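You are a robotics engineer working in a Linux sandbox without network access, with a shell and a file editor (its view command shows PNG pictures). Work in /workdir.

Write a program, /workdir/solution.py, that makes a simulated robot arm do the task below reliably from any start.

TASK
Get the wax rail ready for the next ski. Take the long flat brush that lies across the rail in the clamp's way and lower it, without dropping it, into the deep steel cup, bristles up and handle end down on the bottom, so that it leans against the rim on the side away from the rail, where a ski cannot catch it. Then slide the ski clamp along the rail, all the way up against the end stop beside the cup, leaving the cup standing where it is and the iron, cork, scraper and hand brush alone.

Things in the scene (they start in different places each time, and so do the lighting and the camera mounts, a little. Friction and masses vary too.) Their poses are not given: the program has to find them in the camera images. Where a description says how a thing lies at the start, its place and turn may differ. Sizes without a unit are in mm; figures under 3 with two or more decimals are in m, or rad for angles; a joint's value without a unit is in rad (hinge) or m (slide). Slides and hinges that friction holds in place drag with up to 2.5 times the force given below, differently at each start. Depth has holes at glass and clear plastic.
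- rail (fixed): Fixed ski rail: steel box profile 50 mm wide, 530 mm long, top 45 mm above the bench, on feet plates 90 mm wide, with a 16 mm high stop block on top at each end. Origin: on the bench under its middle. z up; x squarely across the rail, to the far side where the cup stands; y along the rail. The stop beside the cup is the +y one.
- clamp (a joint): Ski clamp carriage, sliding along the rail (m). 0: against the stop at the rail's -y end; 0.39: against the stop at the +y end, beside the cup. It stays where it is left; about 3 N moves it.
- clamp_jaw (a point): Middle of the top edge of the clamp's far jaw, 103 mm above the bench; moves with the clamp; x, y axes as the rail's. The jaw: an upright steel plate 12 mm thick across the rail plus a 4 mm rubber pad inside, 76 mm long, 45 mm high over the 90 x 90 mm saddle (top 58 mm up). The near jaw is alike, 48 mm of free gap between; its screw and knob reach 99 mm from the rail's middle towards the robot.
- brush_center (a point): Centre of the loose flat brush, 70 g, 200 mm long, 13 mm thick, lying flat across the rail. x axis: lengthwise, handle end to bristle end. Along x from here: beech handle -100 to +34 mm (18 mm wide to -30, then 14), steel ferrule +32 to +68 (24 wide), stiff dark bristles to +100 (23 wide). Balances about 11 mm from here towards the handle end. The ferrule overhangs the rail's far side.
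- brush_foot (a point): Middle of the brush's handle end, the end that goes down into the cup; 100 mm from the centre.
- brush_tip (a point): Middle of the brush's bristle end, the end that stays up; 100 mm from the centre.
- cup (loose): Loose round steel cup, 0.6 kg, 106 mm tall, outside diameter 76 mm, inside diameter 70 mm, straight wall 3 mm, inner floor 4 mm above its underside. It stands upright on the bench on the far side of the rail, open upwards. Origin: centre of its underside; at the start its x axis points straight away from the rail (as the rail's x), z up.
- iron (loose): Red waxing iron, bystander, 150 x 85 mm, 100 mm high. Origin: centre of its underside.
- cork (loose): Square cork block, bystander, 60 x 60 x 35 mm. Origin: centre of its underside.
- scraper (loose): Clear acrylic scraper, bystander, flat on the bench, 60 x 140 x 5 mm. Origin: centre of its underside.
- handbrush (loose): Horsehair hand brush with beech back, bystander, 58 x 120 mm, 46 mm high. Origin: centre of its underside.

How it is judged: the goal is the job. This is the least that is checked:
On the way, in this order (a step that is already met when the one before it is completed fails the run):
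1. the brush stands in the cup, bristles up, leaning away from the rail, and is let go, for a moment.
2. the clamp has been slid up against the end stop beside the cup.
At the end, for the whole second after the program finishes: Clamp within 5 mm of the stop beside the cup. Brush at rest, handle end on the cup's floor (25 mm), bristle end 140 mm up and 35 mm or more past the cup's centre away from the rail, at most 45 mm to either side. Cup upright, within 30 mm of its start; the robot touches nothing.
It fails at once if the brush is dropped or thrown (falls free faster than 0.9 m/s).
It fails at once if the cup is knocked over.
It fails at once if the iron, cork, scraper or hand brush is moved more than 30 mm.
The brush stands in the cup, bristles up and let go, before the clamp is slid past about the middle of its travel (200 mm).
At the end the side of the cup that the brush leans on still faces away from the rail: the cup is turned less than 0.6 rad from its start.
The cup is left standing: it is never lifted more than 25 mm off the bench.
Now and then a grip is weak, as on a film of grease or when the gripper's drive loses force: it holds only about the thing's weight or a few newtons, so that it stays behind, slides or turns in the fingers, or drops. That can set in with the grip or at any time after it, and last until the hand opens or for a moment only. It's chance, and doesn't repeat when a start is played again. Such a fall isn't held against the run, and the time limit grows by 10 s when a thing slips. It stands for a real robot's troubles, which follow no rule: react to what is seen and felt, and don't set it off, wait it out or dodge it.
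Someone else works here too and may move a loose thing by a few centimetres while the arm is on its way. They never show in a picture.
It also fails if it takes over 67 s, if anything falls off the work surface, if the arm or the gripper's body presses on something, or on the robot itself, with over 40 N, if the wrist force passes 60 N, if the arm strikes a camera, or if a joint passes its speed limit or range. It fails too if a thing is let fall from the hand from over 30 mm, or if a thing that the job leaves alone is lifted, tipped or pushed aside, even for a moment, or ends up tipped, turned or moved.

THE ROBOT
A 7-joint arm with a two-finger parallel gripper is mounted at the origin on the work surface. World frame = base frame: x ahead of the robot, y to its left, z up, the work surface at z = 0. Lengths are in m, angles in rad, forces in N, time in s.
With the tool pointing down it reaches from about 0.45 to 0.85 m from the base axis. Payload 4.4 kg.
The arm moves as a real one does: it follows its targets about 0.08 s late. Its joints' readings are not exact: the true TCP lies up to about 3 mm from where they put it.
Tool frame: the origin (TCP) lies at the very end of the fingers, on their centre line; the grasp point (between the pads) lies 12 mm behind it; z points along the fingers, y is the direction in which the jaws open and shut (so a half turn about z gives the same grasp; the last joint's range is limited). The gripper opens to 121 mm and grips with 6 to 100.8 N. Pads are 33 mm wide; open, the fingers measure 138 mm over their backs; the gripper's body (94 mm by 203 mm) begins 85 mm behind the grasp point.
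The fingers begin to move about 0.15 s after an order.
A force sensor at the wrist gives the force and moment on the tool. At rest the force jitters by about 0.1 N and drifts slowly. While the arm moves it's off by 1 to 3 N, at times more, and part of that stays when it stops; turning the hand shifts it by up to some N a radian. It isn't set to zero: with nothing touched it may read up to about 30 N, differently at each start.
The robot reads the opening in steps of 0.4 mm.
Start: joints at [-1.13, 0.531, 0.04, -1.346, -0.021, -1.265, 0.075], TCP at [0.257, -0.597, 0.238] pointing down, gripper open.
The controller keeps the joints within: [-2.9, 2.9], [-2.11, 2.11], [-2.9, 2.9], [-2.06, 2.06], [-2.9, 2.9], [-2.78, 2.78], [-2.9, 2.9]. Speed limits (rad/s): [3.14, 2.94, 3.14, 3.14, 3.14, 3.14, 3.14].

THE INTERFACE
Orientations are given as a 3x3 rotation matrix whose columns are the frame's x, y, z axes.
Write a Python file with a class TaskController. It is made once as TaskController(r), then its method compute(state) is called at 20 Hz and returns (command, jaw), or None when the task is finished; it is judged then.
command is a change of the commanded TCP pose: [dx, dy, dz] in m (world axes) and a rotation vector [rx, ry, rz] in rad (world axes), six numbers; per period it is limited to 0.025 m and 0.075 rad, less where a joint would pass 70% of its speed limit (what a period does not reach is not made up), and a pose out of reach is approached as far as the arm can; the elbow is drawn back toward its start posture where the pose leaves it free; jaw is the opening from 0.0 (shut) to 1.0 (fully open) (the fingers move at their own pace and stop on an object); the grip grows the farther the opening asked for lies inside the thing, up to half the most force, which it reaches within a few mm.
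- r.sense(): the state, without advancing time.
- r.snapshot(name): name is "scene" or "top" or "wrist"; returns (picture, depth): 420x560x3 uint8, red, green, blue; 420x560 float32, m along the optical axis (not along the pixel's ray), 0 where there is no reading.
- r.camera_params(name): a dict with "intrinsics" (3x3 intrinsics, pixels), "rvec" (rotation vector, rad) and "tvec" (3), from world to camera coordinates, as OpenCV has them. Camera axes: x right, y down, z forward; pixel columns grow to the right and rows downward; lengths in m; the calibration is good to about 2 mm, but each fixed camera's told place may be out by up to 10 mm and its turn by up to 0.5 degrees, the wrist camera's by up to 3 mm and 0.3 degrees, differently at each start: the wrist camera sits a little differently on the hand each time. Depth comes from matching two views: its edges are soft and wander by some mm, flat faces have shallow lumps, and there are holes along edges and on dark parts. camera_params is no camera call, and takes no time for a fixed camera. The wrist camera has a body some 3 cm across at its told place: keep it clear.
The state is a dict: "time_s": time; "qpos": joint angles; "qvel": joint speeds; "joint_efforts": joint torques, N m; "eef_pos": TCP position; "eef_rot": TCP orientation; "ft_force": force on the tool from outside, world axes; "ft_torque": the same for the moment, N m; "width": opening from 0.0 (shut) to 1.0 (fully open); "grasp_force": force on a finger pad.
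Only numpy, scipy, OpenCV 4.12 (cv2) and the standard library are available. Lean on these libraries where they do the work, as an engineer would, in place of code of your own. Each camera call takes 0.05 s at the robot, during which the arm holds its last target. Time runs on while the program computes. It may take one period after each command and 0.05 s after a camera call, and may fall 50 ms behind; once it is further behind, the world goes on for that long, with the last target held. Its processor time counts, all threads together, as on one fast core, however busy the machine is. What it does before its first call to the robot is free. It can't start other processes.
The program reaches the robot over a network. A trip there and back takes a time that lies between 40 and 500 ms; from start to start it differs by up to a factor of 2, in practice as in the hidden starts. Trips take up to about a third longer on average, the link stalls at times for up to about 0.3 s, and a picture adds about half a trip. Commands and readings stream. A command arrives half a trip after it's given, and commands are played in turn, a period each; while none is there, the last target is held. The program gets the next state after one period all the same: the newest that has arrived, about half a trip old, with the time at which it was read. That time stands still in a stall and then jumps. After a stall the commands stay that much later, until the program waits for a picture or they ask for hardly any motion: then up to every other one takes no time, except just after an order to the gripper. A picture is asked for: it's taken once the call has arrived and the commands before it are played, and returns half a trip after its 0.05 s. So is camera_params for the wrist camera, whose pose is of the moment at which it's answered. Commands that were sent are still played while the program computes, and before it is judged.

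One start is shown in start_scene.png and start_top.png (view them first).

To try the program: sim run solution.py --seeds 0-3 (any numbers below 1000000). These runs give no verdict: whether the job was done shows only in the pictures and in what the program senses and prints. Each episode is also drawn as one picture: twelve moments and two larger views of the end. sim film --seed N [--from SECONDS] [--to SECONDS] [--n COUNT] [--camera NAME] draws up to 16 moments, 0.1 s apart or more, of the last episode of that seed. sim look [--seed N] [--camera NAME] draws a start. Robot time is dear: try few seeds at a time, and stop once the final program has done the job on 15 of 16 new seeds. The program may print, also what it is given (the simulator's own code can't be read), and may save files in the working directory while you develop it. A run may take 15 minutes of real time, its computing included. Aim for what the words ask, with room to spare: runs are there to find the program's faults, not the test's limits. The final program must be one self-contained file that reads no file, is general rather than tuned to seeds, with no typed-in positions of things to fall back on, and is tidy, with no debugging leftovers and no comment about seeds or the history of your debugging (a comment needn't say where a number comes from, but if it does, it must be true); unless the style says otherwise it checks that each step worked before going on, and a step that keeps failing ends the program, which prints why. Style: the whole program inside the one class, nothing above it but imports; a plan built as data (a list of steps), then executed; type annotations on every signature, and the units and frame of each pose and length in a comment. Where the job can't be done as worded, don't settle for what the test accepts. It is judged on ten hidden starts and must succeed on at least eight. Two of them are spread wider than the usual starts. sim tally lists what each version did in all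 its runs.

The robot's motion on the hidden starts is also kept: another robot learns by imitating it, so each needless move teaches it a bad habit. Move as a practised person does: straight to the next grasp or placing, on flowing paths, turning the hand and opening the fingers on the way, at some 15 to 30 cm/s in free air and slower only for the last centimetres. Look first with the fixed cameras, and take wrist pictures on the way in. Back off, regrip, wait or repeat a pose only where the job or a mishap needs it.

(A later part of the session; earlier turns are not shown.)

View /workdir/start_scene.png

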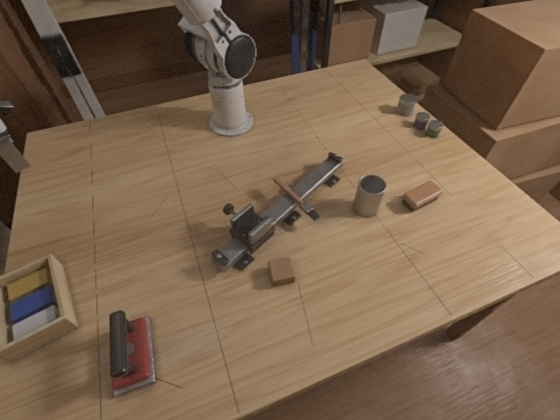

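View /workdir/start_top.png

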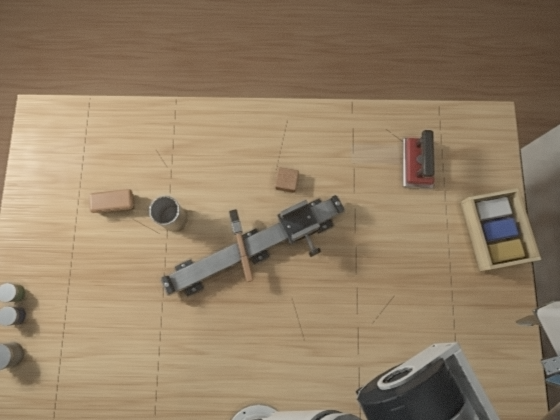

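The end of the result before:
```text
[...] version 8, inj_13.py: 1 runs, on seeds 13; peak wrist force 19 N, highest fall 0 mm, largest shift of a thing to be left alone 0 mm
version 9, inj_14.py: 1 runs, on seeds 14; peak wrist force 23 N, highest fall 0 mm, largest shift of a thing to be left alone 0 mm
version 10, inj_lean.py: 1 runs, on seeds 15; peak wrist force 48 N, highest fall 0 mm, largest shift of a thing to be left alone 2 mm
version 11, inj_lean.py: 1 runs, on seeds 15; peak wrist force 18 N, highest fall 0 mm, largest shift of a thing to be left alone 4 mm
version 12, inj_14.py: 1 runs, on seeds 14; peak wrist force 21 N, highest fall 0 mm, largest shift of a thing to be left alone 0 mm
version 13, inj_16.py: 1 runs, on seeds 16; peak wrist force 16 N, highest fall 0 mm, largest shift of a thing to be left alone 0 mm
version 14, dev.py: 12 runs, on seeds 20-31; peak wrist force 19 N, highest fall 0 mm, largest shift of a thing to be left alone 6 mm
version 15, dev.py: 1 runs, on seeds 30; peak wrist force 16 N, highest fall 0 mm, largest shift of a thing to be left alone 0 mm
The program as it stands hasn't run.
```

```bash
cd /workdir && sed -n 280,560p solution.py
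```

```bash
cd /workdir && sed -n 560,803p solution.py; cat ed.py devtail.py
```

```text
            raise self.Failed("the brush cannot be put back; going on", "carry brush")
        yield from self._let_go()
        raise self.Failed("the grip went weak; the brush is put back")

    def _aim(self) -> Commands:
        """Check the cup's place and the brush's seat in the fingers just before going in."""
        yield from self._settle()
        self._track_cup(self._look("scene"))
        if self._hold_has_changed():
            foot, axis = self._held_brush()
            lean = self._entry_lean(self.lean)
            if (np.linalg.norm(foot - self._entry_foot(self.CLEAR_HEIGHT)) > 0.018
                    or axis @ self.rail_axes @ [np.sin(lean), 0.0, np.cos(lean)] < np.cos(0.15)):
                raise self.Failed("the brush has moved in the fingers")

    def _lower_brush(self) -> Commands:
        """Lower the foot through the middle of the rim onto the floor, leaning the brush outwards."""
        lean = self._entry_lean(self.lean)
        route = [self._placing_pose(foot, lean, self.roll) for foot in (
            self._entry_foot(self.CLEAR_HEIGHT - 0.005), self._entry_foot(self.CUP_HEIGHT),
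            self._rest_foot(self.lean) + 0.005 * self.UP)]
        blocked = self._force_guard(7.0)

        def trouble() -> bool:
            return blocked() or self._hand_is_empty()

        if (yield from self._move(route, speed=0.13, slow=(0.012, 0.05), arrive=self.CREEP_SPEED, abort=trouble)):
            yield from self._creep(-self.UP, 0.016, self.state["ft_force"] @ self.UP + 2.5)
        yield from self._yield_to_contact()
        self._require_brush_in_hand()
        if self._held_foot()[2] > 0.02:
            raise self.Failed("the brush met something above the cup's floor")
        if lean < self.lean:  # tip it over to the rim about the edge of its foot
            foot = self._held_foot()
            yield from self._move([self._placing_pose(foot + 0.011 * np.sin(angle) * self.UP, angle, self.roll)
                                   for angle in np.linspace(lean, self.lean, 4)[1:]], speed=0.15)
        if self._hold_has_changed() and not self._brush_is_stowed(self._held_brush()):
            raise self.Failed("the brush has moved in the fingers")

    def _let_go(self) -> Commands:
        """Open the fingers just wide enough to draw them off the brush."""
        self.opening, self.hold = 0.055, None
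        if not (yield from self._wait_for(self._fingers_are_open, 1.5)):
            raise self.Failed("the fingers do not open")

    def _go_behind_clamp(self) -> Commands:
        """Draw the fingers off the brush and come down, fingers shut, behind the far jaw."""
        start = self.target
        behind = self._push_pose(self.clamp_y - 0.025)
        away = self._unit(0.6 * (self.UP - start.rot[2, 1] * start.rot[:, 1]) - start.rot[:, 2])
        route = [self.Pose(start.pos + length * away, start.rot) for length in (0.035, 0.075)]
        turned = self._blend(start, behind, 0.7).rot
        halfway = np.append((start.pos[:2] + behind.pos[:2]) / 2, self.CLEAR_HEIGHT + 0.085)
        route += [self.Pose(halfway, turned)]
        route += [self.Pose(behind.pos + height * self.UP, behind.rot) for height in (0.09, 0.04, 0.0)]
        if start.rot[2, 2] > -0.45:  # from a level hand the elbow may fall short: let it catch up aloft
            yield from self._move(route[:-2], shut_after=0.14)
            yield from self._settle()
            route = route[-2:]
        if not (yield from self._move(route, slow=(0.015, 0.1), shut_after=0.14,
                                      abort=self._force_guard(15.0))):
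            yield from self._yield_to_contact()
            raise self.Failed("the hand met something on the way")

    def _check_brush(self) -> Commands:
        """With the arm away from the cup, make sure of the brush before the clamp is moved."""
        yield from self._settle()
        self.views = [self._look("scene"), self._look("top")]
        self._track_cup(self.views[0])
        brush = self._locate_standing_brush(self.views)
        if brush is None or not self._brush_is_stowed(brush):
            raise self.Failed("the brush does not lean in the cup as it should")

    def _push_clamp(self) -> Commands:
        """Push the clamp along the rail until the stop is felt, lift off and check by eye."""
        along = self.rail_axes[:, 1]
        free = self.state["ft_force"] @ -along
        touch = self._push_pose(min(self.clamp_y + 0.003, self.CLAMP_END - 0.025))
        yield from self._move([touch], speed=0.08, arrive=0.08)
        stopped = not (yield from self._move(
            [self._push_pose(self.CLAMP_END - 0.006)], speed=0.2, depart=0.08, slow=(0.015, 0.05),
            arrive=self.CREEP_SPEED, abort=self._force_guard(28.0)))
        if not stopped:
            drag = np.clip(self.state["ft_force"] @ -along - free, 5.0, 10.0)
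            stopped = yield from self._creep(along, 0.035, free + drag + 5.5)
        self.clamp_y = self._in_rail(self._pose().pos)[1] + self.FINGER_THICKNESS + self.JAW_HALF_LENGTH
        yield from self._move([self.Pose(self.target.pos - back * along + up * self.UP, self.target.rot)
                               for back, up in ((0.016, 0.0), (0.026, 0.015), (0.03, 0.065))], speed=0.2)
        self.clamp_y = self._locate_clamp(self._look("scene"))
        if not stopped or abs(self.clamp_y - self.CLAMP_END) > 0.015:
            raise self.Failed("the clamp has not reached the stop")

    # ------------------------------------------------------------------ choosing poses

    def _choose_grasp(self) -> tuple[Pose, float]:
        """The (pose, opening in m) on the ferrule that best keeps clear of things and in reach."""
        axis = self.brush.axis
        ferrule = self.brush.foot + self.FERRULE * axis
        obstacles = self._obstacles()
        span = np.linalg.norm(obstacles - ferrule, axis=1)
        by_fingers = obstacles[span < 0.075]
        by_body = obstacles[(span < 0.25) & (obstacles[:, 2] > ferrule[2] - 0.01)]
        bearing = np.arctan2(ferrule[1], ferrule[0])
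        twist = self._wrap(np.arctan2(axis[1], axis[0]) - bearing)
        skew = max(abs(twist) - self.MAX_TWIST, 0.0)  # left for the closing fingers to take out
        yaw = bearing + twist - np.sign(twist) * skew
        needed = 2 * (self.BRUSH_HALF_WIDTH + 0.005) + 0.05 * skew  # m of opening
        preferred = self.PICK_TILT - max(np.arcsin(axis[2]) - 0.4, 0.0)

        def effort(option: tuple) -> float:
            tilt, cant, lift = option
            return abs(tilt - preferred) + 5 * abs(cant) + 40 * lift

        best = (np.inf, None, None)
        tilts = np.arange(-0.56, 0.65, 0.07)  # rad, of the hand towards the bristles
        cants = (0.0, -0.13, 0.13)  # rad, of the hand sideways
        lifts = (0.0, 0.003, 0.006, 0.009)  # m, up and towards the handle, off what lies below the head
        for option in sorted(product(tilts, cants, lifts), key=effort):
            (tilt, cant, lift), cost = option, effort(option)
            if cost >= best[0]:
                break
            rot = Rotation.from_euler("ZYX", [yaw, tilt, np.pi + cant]).as_matrix()
            pos = ferrule - rot @ self.GRASP_POINT + lift * (self.UP - axis * [0.7, 0.7, 0])
            pos[2] = max(pos[2], 0.003 + np.abs(rot[2, :2]) @ [self.PAD_HALF_WIDTH, 0.025])
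            gap = self._gap((by_body - pos) @ rot, self.ARM_END_BOXES).min(initial=1.0)
            cost += 150 * max(0.01 - gap, 0.0) + 500 * max(0.003 - gap, 0.0)
            cost += 30 * max(self._overreach(self.Pose(pos - back * rot[:, 2], rot))
                             for back in (0.0, self.LOOK_DISTANCE))
            for opening in np.linspace(0.06, needed, 3):
                gap = self._gap((by_fingers - pos) @ rot, self._finger_sweep(opening)).min(initial=1.0)
                total = cost + 10 * (0.06 - opening) + 200 * max(0.007 - gap, 0.0)
                if total < best[0]:
                    best = (total, self.Pose(pos, rot), opening)
        return best[1], best[2]

    def _choose_placing(self) -> tuple[float, float]:
        """(lean, roll) in rad for placing: the most lean and least roll that the arm reaches freely."""
        obstacles = self._obstacles()
        obstacles = obstacles[(obstacles[:, 2] > 0.04) & (np.linalg.norm(obstacles - self.cup, axis=1) < 0.45)]
        best = (self.WORST_PLACING, None)
        for lean, roll in sorted(product(self.LEANS, np.linspace(-2.5, 2.5, 51)), key=self._placing_effort):
            cost = self._placing_effort((lean, roll))
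            if cost >= best[0]:
                break
            poses = [self._placing_pose(self._rest_foot(lean), angle, roll)
                     for angle in (self._entry_lean(lean), lean)]
            pos, rot = poses[1]
            twist = abs(self._encode(poses[1])[5] - np.arctan2(pos[1], pos[0]))
            cost += (40 * max(self._overreach(pose) for pose in poses) + 20 * max(twist - self.MAX_TWIST, 0.0)
                     + 8 * max(poses[0].rot[2, 2] + 0.25, 0.0))  # the hand should not point level or up
            if cost < best[0]:
                cost += 60 * max(0.02 - self._gap((obstacles - pos) @ rot, self.ARM_END_BOXES).min(), 0.0)
            if cost < best[0]:
                best = (cost, (lean, roll))
        if best[1] is None:
            raise self.Failed("the cup cannot be reached with the brush held this way", "carry brush")
        return best[1]

    def _placing_effort(self, placing: tuple) -> float:
        """Cost of a (lean, roll); a positive roll leaves the hand on the clamp's side of the cup."""
        lean, roll = placing
        return 8 * (self.LEANS[0] - lean) + abs(roll) - 0.25 * roll

    def _placing_pose(self, foot: np.ndarray, lean: float, roll: float) -> Pose:
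        """The pose that has the held brush's foot at `foot`, leaning away from the rail.

        lean: rad from upright; roll: rad about the brush, from having the jaws' axis along the rail.
        """
        side = np.array([0.0, -1.0, 0.0])
        in_tool = np.column_stack([np.cross(side, self.hold.axis), side, self.hold.axis])
        rot = self.rail_axes @ Rotation.from_euler("YZ", [lean, roll]).as_matrix() @ in_tool.T
        return self.Pose(foot - rot @ self.hold.foot, rot)

    def _rest_foot(self, lean: float) -> np.ndarray:
        """The foot's place (m, world) on the cup's floor from which `lean` all but meets the rim."""
        outwards = self.RIM_OFFSET - (self.CUP_HEIGHT - self.CUP_FLOOR) * np.tan(lean)
        return self.cup + outwards * self.rail_axes[:, 0] + (self.CUP_FLOOR + 0.003) * self.UP

    def _entry_lean(self, lean: float) -> float:
        """A brush that turns in the fingers can only be relied on to hang straight down."""
        return 0.0 if self.slipped else lean

    def _entry_foot(self, height: float) -> np.ndarray:
        """The point (m, world) on the cup's axis at `height` above the bench."""
        return self.cup + height * self.UP

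    def _push_rotation(self) -> np.ndarray:
        """The tool's axes (world) for pushing: pointing down, the jaws' axis along the rail."""
        return self.rail_axes @ Rotation.from_euler("YX", [self.PUSH_TILT, np.pi]).as_matrix()

    def _push_pose(self, clamp_y: float) -> Pose:
        """The shut fingers' back on the far jaw's end, with the clamp's middle at rail y `clamp_y`."""
        y = clamp_y - self.JAW_HALF_LENGTH - self.FINGER_THICKNESS
        return self.Pose(self._from_rail([self.JAW_X - 0.003, y, self.PUSH_HEIGHT]), self._push_rotation())

    def _route_to(self, goal: Pose) -> list[Pose]:
        """Straight to `goal`, rising first only if the hand starts among the things."""
        start = self.target
        if start.pos[2] > self.CLEAR_HEIGHT + 0.06 and goal.pos[2] > self.CLEAR_HEIGHT:
            return [goal]
        if np.linalg.norm(goal.pos - start.pos) < self.LOOK_DISTANCE + 0.03 and goal.pos[2] > start.pos[2]:
            return [goal]
        height = self.CLEAR_HEIGHT + 0.05
        return [self.Pose(np.append(pose.pos[:2], max(pose.pos[2], height)), pose.rot)
                for pose in (start, goal)] + [goal]

    def _raised(self, pose: Pose, height: float) -> Pose:
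        """`pose`, lifted if need be to have all of the held brush at least `height` above the bench."""
        ends = self.hold.foot + np.outer([0.0, self.BRUSH_LENGTH], self.hold.axis)
        lowest = (ends @ pose.rot.T + pose.pos)[:, 2].min()
        return self.Pose(pose.pos + max(height - lowest, 0.0) * self.UP, pose.rot)

    def _overreach(self, pose: Pose) -> float:
        """How far (m) the wrist would be outside the range in which the elbow is at ease."""
        span = np.linalg.norm(pose.pos - self.WRIST_DEPTH * pose.rot[:, 2] - self.SHOULDER)
        return max(self.WRIST_REACH[0] - span, span - self.WRIST_REACH[1], 0.0)

    def _obstacles(self) -> np.ndarray:
        """Points (m, world) on the bystanders, the tops of rail and clamp, and the cup's wall."""
        tops = [np.mgrid[x - dx:x + dx + 1e-4:0.009, y - dy:y + dy + 1e-4:0.009, z + dz:z + dz:1j]
                .reshape(3, -1).T for (x, y, z), (dx, dy, dz) in self._rail_boxes()]
        angle, height = np.mgrid[0:2 * np.pi:28j, 0.02:self.CUP_HEIGHT:5j].reshape(2, -1)
        wall = np.column_stack([self.CUP_OUTER * np.cos(angle), self.CUP_OUTER * np.sin(angle), height])
        return np.vstack([self.clutter[::2], self.neighbours, self._from_rail(np.vstack(tops)), self.cup + wall])

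    # ------------------------------------------------------------------ the hand's senses

    def _pose(self) -> Pose:
        return self.Pose(np.array(self.state["eef_pos"]), np.array(self.state["eef_rot"]))

    def _width(self) -> float:
        """The measured opening, m."""
        return self.state["width"] * self.MAX_OPENING

    def _has_arrived(self) -> bool:
        pose = self._pose()
        turn = np.linalg.norm(cv2.Rodrigues(pose.rot @ self.target.rot.T)[0])
        return bool(max(np.linalg.norm(pose.pos - self.target.pos), self.TURN_RADIUS * turn) < 0.006)

    def _is_at_rest(self) -> bool:
        return bool(np.abs(self.state["qvel"]).max() < 0.1)

    def _hand_is_empty(self) -> bool:
        return self._width() < 0.008

    def _fingers_are_shut(self) -> bool:
        return self._hand_is_empty() or (self._width() < 0.032 and self.state["grasp_force"] > 1.0)

    def _fingers_are_open(self) -> bool:
        return self._width() > 0.04

    def _grip_is_firm(self) -> bool:
        return self.state["grasp_force"] > 30.0

    def _force_guard(self, limit: float) -> Callable[[], bool]:
        """A test for the wrist force having changed by more than `limit` (N) from now."""
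        before = np.array(self.state["ft_force"])

        def exceeded() -> bool:
            return bool(np.linalg.norm(self.state["ft_force"] - before) > limit)

        return exceeded

    def _require_brush_in_hand(self) -> None:
        if self._hand_is_empty():
            raise self.Failed("the brush slipped out of the fingers", "find brush")

    def _grip_trouble(self) -> str:
        """What is wrong with the grip just made; empty if nothing is."""
        if self._hand_is_empty():
            return "the fingers closed on nothing"
        if not self._grip_is_firm():
            return "the grip is weak"
        if 0.0155 < self._width() < 0.021:
            return "the fingers hold the handle"
        if not 0.0228 < self._width() < 0.026:  # not squarely across the ferrule
            self.hold = self._locate_held_brush() or self.hold
            if not 0.135 < (self.GRASP_POINT - self.hold.foot) @ self.hold.axis < 0.185:
                return "the fingers missed the ferrule"
        return ""
```

```text

    def _held_brush(self) -> Brush:
        """The held brush in the world, as the commanded pose puts it."""
        return self.Brush(self._held_foot(), self.target.rot @ self.hold.axis)

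    def _held_foot(self) -> np.ndarray:
        """The held brush's foot; m, world."""
        return self.target.pos + self.target.rot @ self.hold.foot

    def _hold_has_changed(self) -> bool:
        """Look at the brush in the fingers and, if it has slid or turned, take its new seat."""
        seen = self._locate_held_brush()
        self._require_brush_in_hand()
        if seen is None:
            return False
        turn = np.arccos(np.clip(seen.axis @ self.hold.axis, -1, 1))
        slide = (seen.foot - self.hold.foot + self.BRUSH_LENGTH * (seen.axis - self.hold.axis)) @ seen.axis
        if turn < 0.07 and abs(slide) < 0.007:
            self.hold = self.Brush(self.hold.foot + self.FERRULE * (self.hold.axis - seen.axis), seen.axis)
            return False
        self.hold, self.slipped = seen, self.slipped or turn > 0.15
        return True

    def _brush_is_stowed(self, brush: Brush) -> bool:
        """Standing in the cup, with the tip well out on the side away from the rail."""
        x, y, z = (brush.foot + self.BRUSH_LENGTH * brush.axis - self.cup) @ self.rail_axes
        return bool(brush.axis[2] > 0.7 and 0.042 < x < 0.11 and abs(y) < 0.037 and 0.15 < z < 0.21)

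    # ------------------------------------------------------------------ vision

    def _look(self, camera: str, steepest: float = 3.0) -> View:
        """Take a picture and turn it into points, with the bench levelled to z = 0.

        steepest: the slope of the depth beyond which a point counts as lying on an edge.
        """
        first = camera not in self.mounts
        if first:
            self._load_camera(camera)
        picture, depth = self.robot.snapshot(camera)
        self.state = self.robot.sense()
        rot, eye = self.mounts[camera]
        if camera == "wrist":
            hand = self._pose()
            rot, eye = hand.rot @ rot, hand.pos + hand.rot @ eye
        rays, focal = self.rays[camera]
        stride = 2 if camera == "wrist" else 1
        patch = np.ones((3, 3), np.uint8)
        relief = cv2.dilate(depth, patch) - cv2.erode(np.where(depth > 0, depth, 9).astype("f4"), patch)
        pick = np.s_[::stride, ::stride]
        depth = depth[pick].ravel()
        points = (rays[pick].reshape(-1, 3) * depth[:, None]) @ rot.T.astype("f4") + eye.astype("f4")
        x, y, z = points.T
        inside = (depth > 0) & (x > 0.2) & (x < 0.95) & (np.abs(y) < 0.55)
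        on_bench = np.nonzero(inside & (np.abs(z) < 0.025))[0][::9]
        bench = points[on_bench]
        if camera != "wrist" and first:
            turn, drop = self._level(bench - eye)
            self.mounts[camera] = (turn @ rot, np.append(eye[:2], -drop))
            points = (points - eye) @ turn.T + self.mounts[camera][1]
            eye = self.mounts[camera][1]
        elif camera == "wrist" and self.hold is None and len(bench) > 100:
            points[:, 2] -= np.median(bench[:, 2])
        keep = inside & (points[:, 2] > 0.007) & (points[:, 2] < (0.5 if camera == "wrist" else 0.215))
        smooth = relief[pick].ravel()[keep] < 2 * steepest * depth[keep] / focal
        warmth = (picture[pick][..., 0].astype("f4") - picture[pick][..., 2]).ravel()
        wood = max(np.median(warmth[on_bench] if len(on_bench) > 100 else warmth), 5.0)
        return self.View(points[keep].astype(float), smooth, warmth[keep] / wood, eye)

    def _load_camera(self, camera: str) -> None:
        """Read a camera's calibration; for the wrist camera the arm must be at rest."""
        params = self.robot.camera_params(camera)
        matrix = np.asarray(params["intrinsics"])
        rot = cv2.Rodrigues(np.asarray(params["rvec"], float))[0].T
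        eye = -rot @ np.asarray(params["tvec"], float).ravel()
        if camera == "wrist":
            hand = self._pose()
            rot, eye = hand.rot.T @ rot, (eye - hand.pos) @ hand.rot
        row, column = np.mgrid[:420, :560].astype("f4")
        rays = np.dstack([(column - matrix[0, 2]) / matrix[0, 0], (row - matrix[1, 2]) / matrix[1, 1],
                          np.ones_like(row)])
        self.rays[camera] = (rays.astype("f4"), matrix[0, 0])
        self.mounts[camera] = (rot, eye)

    def _level(self, bench: np.ndarray) -> tuple:
        """The (rotation, height in m) that make bench points, given from the camera, level."""
        terms = np.column_stack([bench[:, :2], np.ones(len(bench))])
        near = np.ones(len(bench), bool)
        for tolerance in (0.01, 0.005, 0.005):
            plane = np.linalg.lstsq(terms[near], bench[near, 2], rcond=None)[0]
            near = np.abs(terms @ plane - bench[:, 2]) < tolerance
        return Rotation.from_rotvec([-plane[1], plane[0], 0.0]).as_matrix(), plane[2]

    def _shift_camera(self, camera: str, shift: np.ndarray) -> None:
        rot, eye = self.mounts[camera]
        self.mounts[camera] = (rot, eye + shift)

    def _shift_scene(self, shift: np.ndarray) -> None:
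        """Move both fixed cameras, and all that they have found, by `shift` (m, world)."""
        for camera in ("scene", "top"):
            self._shift_camera(camera, shift)
        self.rail_origin = self.rail_origin + shift
        self.cup = self.cup + shift
        self.clutter = self.clutter + shift

    def _align_fixed_cameras(self, wrist: View) -> None:
        """Take out the fixed cameras' mounting error: the wrist camera sees the same cup better."""
        points = wrist.points[wrist.smooth]
        wall = points[(points[:, 2] > 0.012) & (points[:, 2] < self.CUP_HEIGHT - 0.008)
                      & (np.linalg.norm(points[:, :2] - self.cup[:2], axis=1) < self.CUP_OUTER + 0.018)]
        centre = self._fit_cup(wall, self.cup, wrist.eye, 1.1)
        if centre is not None and np.linalg.norm(centre - self.cup) < 0.022:
            self._shift_scene(centre - self.cup)

    def _locate_rail(self, view: View) -> None:
        """The place where most points at the rail's height fit the rail's outline."""
        points = view.points
        top = points[view.smooth & (np.abs(points[:, 2] - self.RAIL_TOP) < 0.006), :2]
        cell, cells = 0.005, 240
        middle = np.median(top, axis=0) if len(top) else np.zeros(2)
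        best = (0.0, 0.0, 0.0)
        for yaw in np.arange(-1.2, 1.2, 0.02):
            axes = np.array([[np.cos(yaw), -np.sin(yaw)], [np.sin(yaw), np.cos(yaw)]])
            row, column = np.clip((top - middle) @ axes / cell + cells / 2, 0, cells - 1).astype(int).T
            grid = np.bincount(row * cells + column, minlength=cells ** 2).reshape(cells, cells).astype("f4")
            counts = cv2.boxFilter(grid, -1, (round(self.RAIL_LENGTH / cell), 7), normalize=False)
            _, count, _, (_, row) = cv2.minMaxLoc(counts)
            best = max(best, (count, yaw, middle @ axes[:, 0] + (row + 0.5 - cells / 2) * cell))
        count, yaw, offset = best
        if count < 300:
            raise self.Failed("the rail is not in sight")
        self.rail_axes = Rotation.from_euler("z", yaw).as_matrix()
        self.rail_origin = offset * self.rail_axes[:, 0]
        x, y, z = self._in_rail(points).T
        first, last = self._longest_run(y[view.smooth & (np.abs(x) < 0.045) & (z > 0.036)], 0.02)
        ends = y[(np.abs(x) < 0.02) & (z > 0.04) & (y > first - 0.015) & (y < last + 0.015)]
        ends = (ends.min(), ends.max())
        if abs(ends[1] - ends[0] - self.RAIL_LENGTH) > 0.04:
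            raise self.Failed("the strip found is not as long as the rail")
        self.rail_origin = self._from_rail([0.0, np.mean(ends), 0.0])
        self.clamp_y = self._locate_clamp(view)
        for _ in range(2):
            self._refine_rail(view)

    def _refine_rail(self, view: View) -> None:
        """Turn and shift the rail frame so that the rail's far side lies where `view` has it."""
        x, y, z = self._in_rail(view.points).T
        side = ((np.abs(x - self.RAIL_HALF_WIDTH) < 0.018) & (z > 0.016) & (z < 0.036)
                & (np.abs(y) < 0.25) & (np.abs(y - self.clamp_y) > 0.06))
        if side.sum() < 100 or y[side].std() < 0.06:
            return
        dx, dy, x0, y0 = cv2.fitLine(np.column_stack([x[side], y[side]]).astype("f4"),
                                     cv2.DIST_WELSCH, 0.004, 1e-4, 1e-4).ravel()
        self.rail_origin = self._from_rail([x0 - y0 * dx / dy - self.RAIL_HALF_WIDTH, 0.0, 0.0])
        self.rail_axes = self.rail_axes @ Rotation.from_euler("z", -np.arctan(dx / dy)).as_matrix()

    def _locate_clamp(self, view: View) -> float:
        """Rail y (m) of the clamp's middle, from the -y end of its jaws, the end that is pushed."""
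        x, y, z = self._in_rail(view.points[view.smooth]).T
        jaws = y[(np.abs(x) < 0.055) & (np.abs(y) < 0.26) & (z > 0.07) & (z < 0.11)]
        first, last = self._longest_run(jaws, 0.012)
        jaws = jaws[(jaws >= first) & (jaws <= last)]
        if len(jaws) < 20:
            raise self.Failed("the clamp is not in sight")
        return float(np.percentile(jaws, 3) + self.JAW_HALF_LENGTH)

    def _track_cup(self, view: View) -> None:
        """Follow the cup if it has been moved; while it is hidden, it is taken to stand where it did."""
        cup = self._locate_cup(view, self.cup)
        if cup is not None:
            self.cup = cup

    def _locate_cup(self, view: View, near: Optional[np.ndarray] = None) -> Optional[np.ndarray]:
        """The cup's centre (m, world): a hollow ring beyond the rail, or close to `near`."""
        points = view.points[(view.points[:, 2] > 0.055) & (view.points[:, 2] < self.CUP_HEIGHT + 0.004)]
        if near is None:
            x, y, _ = self._in_rail(points).T
            points = points[(x > 0.055) & (x < 0.36) & (y > -0.1) & (y < 0.42)]
        else:
            points = points[np.linalg.norm((points - near)[:, :2], axis=1) < 0.12]
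        if len(points) < 40:
            return None
        cell = 0.003  # m
        corner = points[:, :2].min(axis=0) - 0.04
        index = ((points[:, :2] - corner) / cell).astype(int)
        grid = np.zeros(index.max(axis=0) + 15, "f4")
        grid[tuple(index.T)] = 1
        radius = np.hypot(*np.mgrid[-18:19, -18:19]) * cell
        ring = np.where(np.abs(radius - self.CUP_INNER - 0.001) < 0.005, 1.0, -0.3 * (radius < 0.054))
        votes = cv2.filter2D(grid, -1, ring, borderType=cv2.BORDER_CONSTANT)
        guess = np.append(corner + (np.array(np.unravel_index(votes.argmax(), votes.shape)) + 0.5) * cell, 0)
        wall = view.points[(view.points[:, 2] > 0.03) & (view.points[:, 2] < self.CUP_HEIGHT - 0.012)]
        wall = wall[np.abs(np.linalg.norm((wall - guess)[:, :2], axis=1) - self.CUP_INNER) < 0.011]
        return self._fit_cup(wall, guess, view.eye, 2.5)

    def _fit_cup(self, wall: np.ndarray, guess: np.ndarray, eye: np.ndarray, arc: float) -> Optional[np.ndarray]:
        """The cup's centre (m, world) from points on its wall, if they cover `arc` rad of it."""
        if len(wall) < 40:
            return None
        outside = np.sum((wall - guess)[:, :2] * (eye - wall)[:, :2], axis=1) > 0
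        radius = np.where(outside, self.CUP_OUTER, self.CUP_INNER)

        def misfit(centre: np.ndarray) -> np.ndarray:
            return np.linalg.norm(wall[:, :2] - centre, axis=1) - radius

        fit = least_squares(misfit, guess[:2], loss="cauchy", f_scale=0.002)
        x, y = (wall[np.abs(fit.fun) < 0.003, :2] - fit.x).T
        covered = 0.15 * len(np.unique(np.round(np.arctan2(y, x) / 0.15)))
        return np.append(fit.x, 0.0) if covered > arc else None

    def _loose(self, view: View, with_clutter: bool = False) -> np.ndarray:
        """Per point: on none of rail, clamp, cup and hand, nor (unless `with_clutter`) the bystanders."""
        loose = view.smooth.copy()
        points = view.points[loose]
        off_cup = ((np.linalg.norm((points - self.cup)[:, :2], axis=1) > self.CUP_OUTER + 0.012)
                   | (points[:, 2] > self.CUP_HEIGHT + 0.008))
        free = off_cup & self._off_hand(points) & (self._gap(self._in_rail(points), self._rail_boxes()) > 0.006)
        if not with_clutter:
            free[free] = np.isinf(cKDTree(self.clutter).query(points[free], distance_upper_bound=0.01)[0])
        loose[loose] = free
        return loose

    def _off_hand(self, points: np.ndarray) -> np.ndarray:
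        """Per point: clear of the fingers, the gripper's body and the wrist."""
        hand = self._pose()
        local = (points - hand.pos) @ hand.rot
        return ((self._gap(local, self._finger_boxes(self._width())) > 0.012)
                & (self._gap(local, self.ARM_END_BOXES) > 0.03))

    def _locate_standing_brush(self, views: Sequence[View]) -> Optional[Brush]:
        """The brush (world) if it stands in the cup: from its tip, the highest thing there, and the rim."""
        points = np.vstack([view.points for view in views]) - self.cup
        warmth = np.concatenate([view.warmth for view in views])
        keep = (points[:, 2] > 0.15) & (points[:, 2] < 0.21) & (np.linalg.norm(points[:, :2], axis=1) < 0.1)
        keep[keep] = self._off_hand(points[keep] + self.cup)
        keep[keep] = self._crowded(points[keep])
        if keep.sum() < 15:
            return None
        keep &= points[:, 2] > np.percentile(points[keep, 2], 95) - 0.012
        tip = np.median(points[keep], axis=0)
        rim = self._unit(tip * [1, 1, 0]) * (self.CUP_INNER - self.BRUSH_HALF_THICKNESS) + self.CUP_HEIGHT * self.UP
        axis = self._unit(tip - rim)
        if np.median(warmth[keep]) > self.BEECH_WARMTH + 0.25:  # the handle is on top
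            return self.Brush(self.cup + tip, -axis)
        return self.Brush(self.cup + tip - (self.BRUSH_LENGTH - 0.005) * axis, axis)
def edit(*pairs):
    s=open('/workdir/solution.py').read()
    for a,b in pairs:
        if isinstance(a,tuple):
            i=s.index(a[0]);j=s.index(a[1],i);s=s[:i]+b+s[j:]
        else:
            assert s.count(a)==1,(s.count(a),a); s=s.replace(a,b)
    open('/workdir/solution.py','w').write(s)

import pickle as _pk, os as _os, time as _t
_Base=TaskController
np.set_printoptions(precision=3,suppress=True,linewidth=200)
class _Rec:
    def __init__(s,r): s.r=r; s.pics=[]; s.par={}
    def sense(s):
        st=s.r.sense()
        if s.pics and len(s.pics[-1])==3: s.pics[-1].append(st)
        return st
    def camera_params(s,n): s.par[n]=s.r.camera_params(n); return s.par[n]
    def snapshot(s,n):
        a=s.r.snapshot(n); s.pics.append([n,a[0],a[1]]); return a
class TaskController(_Base):
    def __init__(s,r):
        super().__init__(_Rec(r)); s.log=[]; s.cur=''
        s.plan=[p._replace(action=s._w(p)) for p in s.plan]
    def _w(s,p):
        def g():
            s.cur=p.name; f0=s.state['ft_force']; n=len(s.log)
            try: yield from p.action() or ()
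            finally:
                pk=max([np.linalg.norm(l[1]['ft_force']-f0) for l in s.log[n:]]+[0]); x=''
                r=lambda v:(1e3*s._in_rail(v)).round(1)
                if p.name=='survey': x=f'rail {s.rail_origin[:2]} yaw {np.arctan2(s.rail_axes[1,0],s.rail_axes[0,0]):.2f} clamp {s.clamp_y:.3f} cup {r(s.cup)}'
                if p.name in('find brush','approach brush') and s.brush: x=f'c {r(s.brush.foot+.1*s.brush.axis)} ax {s.brush.axis@s.rail_axes} cup {r(s.cup)} al {s.aligned} o {s.rail_origin[:2]}'
                if p.name=='grip brush': x=f'w {s._width():.4f} gf {s.state["grasp_force"]:.0f} {s.hold}'
                if p.name=='aim': x=f'roll {s.roll:.1f} cup {r(s.cup)} q {s.state["qpos"].round(1)}'
                if p.name=='lower brush' and s.hold: x=f'foot {r(s._held_foot())} meas {r(s._pose().pos+s._pose().rot@s.hold.foot)} f {(s.state["ft_force"]-f0)@s.rail_axes}'
                if p.name=='push clamp': x=f'clamp {s.clamp_y:.4f} maxy {max(s._in_rail(l[1]["eef_pos"])[1] for l in s.log[n:]):.4f}'
                print(f"  [{s.state['time_s']:.1f}] {p.name} F{pk:.1f} {x}")
        return g
    def _locate_held_brush(s):
        b=super()._locate_held_brush()
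        print('     held',b and ((b.foot-s.hold.foot)*1e3).round(1),b and round(float(np.cross(b.axis,s.hold.axis)[1]),3)); return b
    def _brush_is_stowed(s,b):
        v=super()._brush_is_stowed(b)
        if b.axis[2]>.5: print('     stowed',v,((b.foot-s.cup)@s.rail_axes*1e3).round(),((b.foot+.2*b.axis-s.cup)@s.rail_axes*1e3).round(),'cup',(1e3*s._in_rail(s.cup)).round(1))
        return v
    def compute(s,st):
        c=super().compute(st); s.log.append((s.cur,st,tuple(s.target),s.opening))
        if c is None:
            _pk.dump((s.log,s.robot.pics[:32],s.robot.par),open(f'/workdir/logs/{len(_os.listdir("/workdir/logs")):03d}.pkl','wb'))
        return c
```

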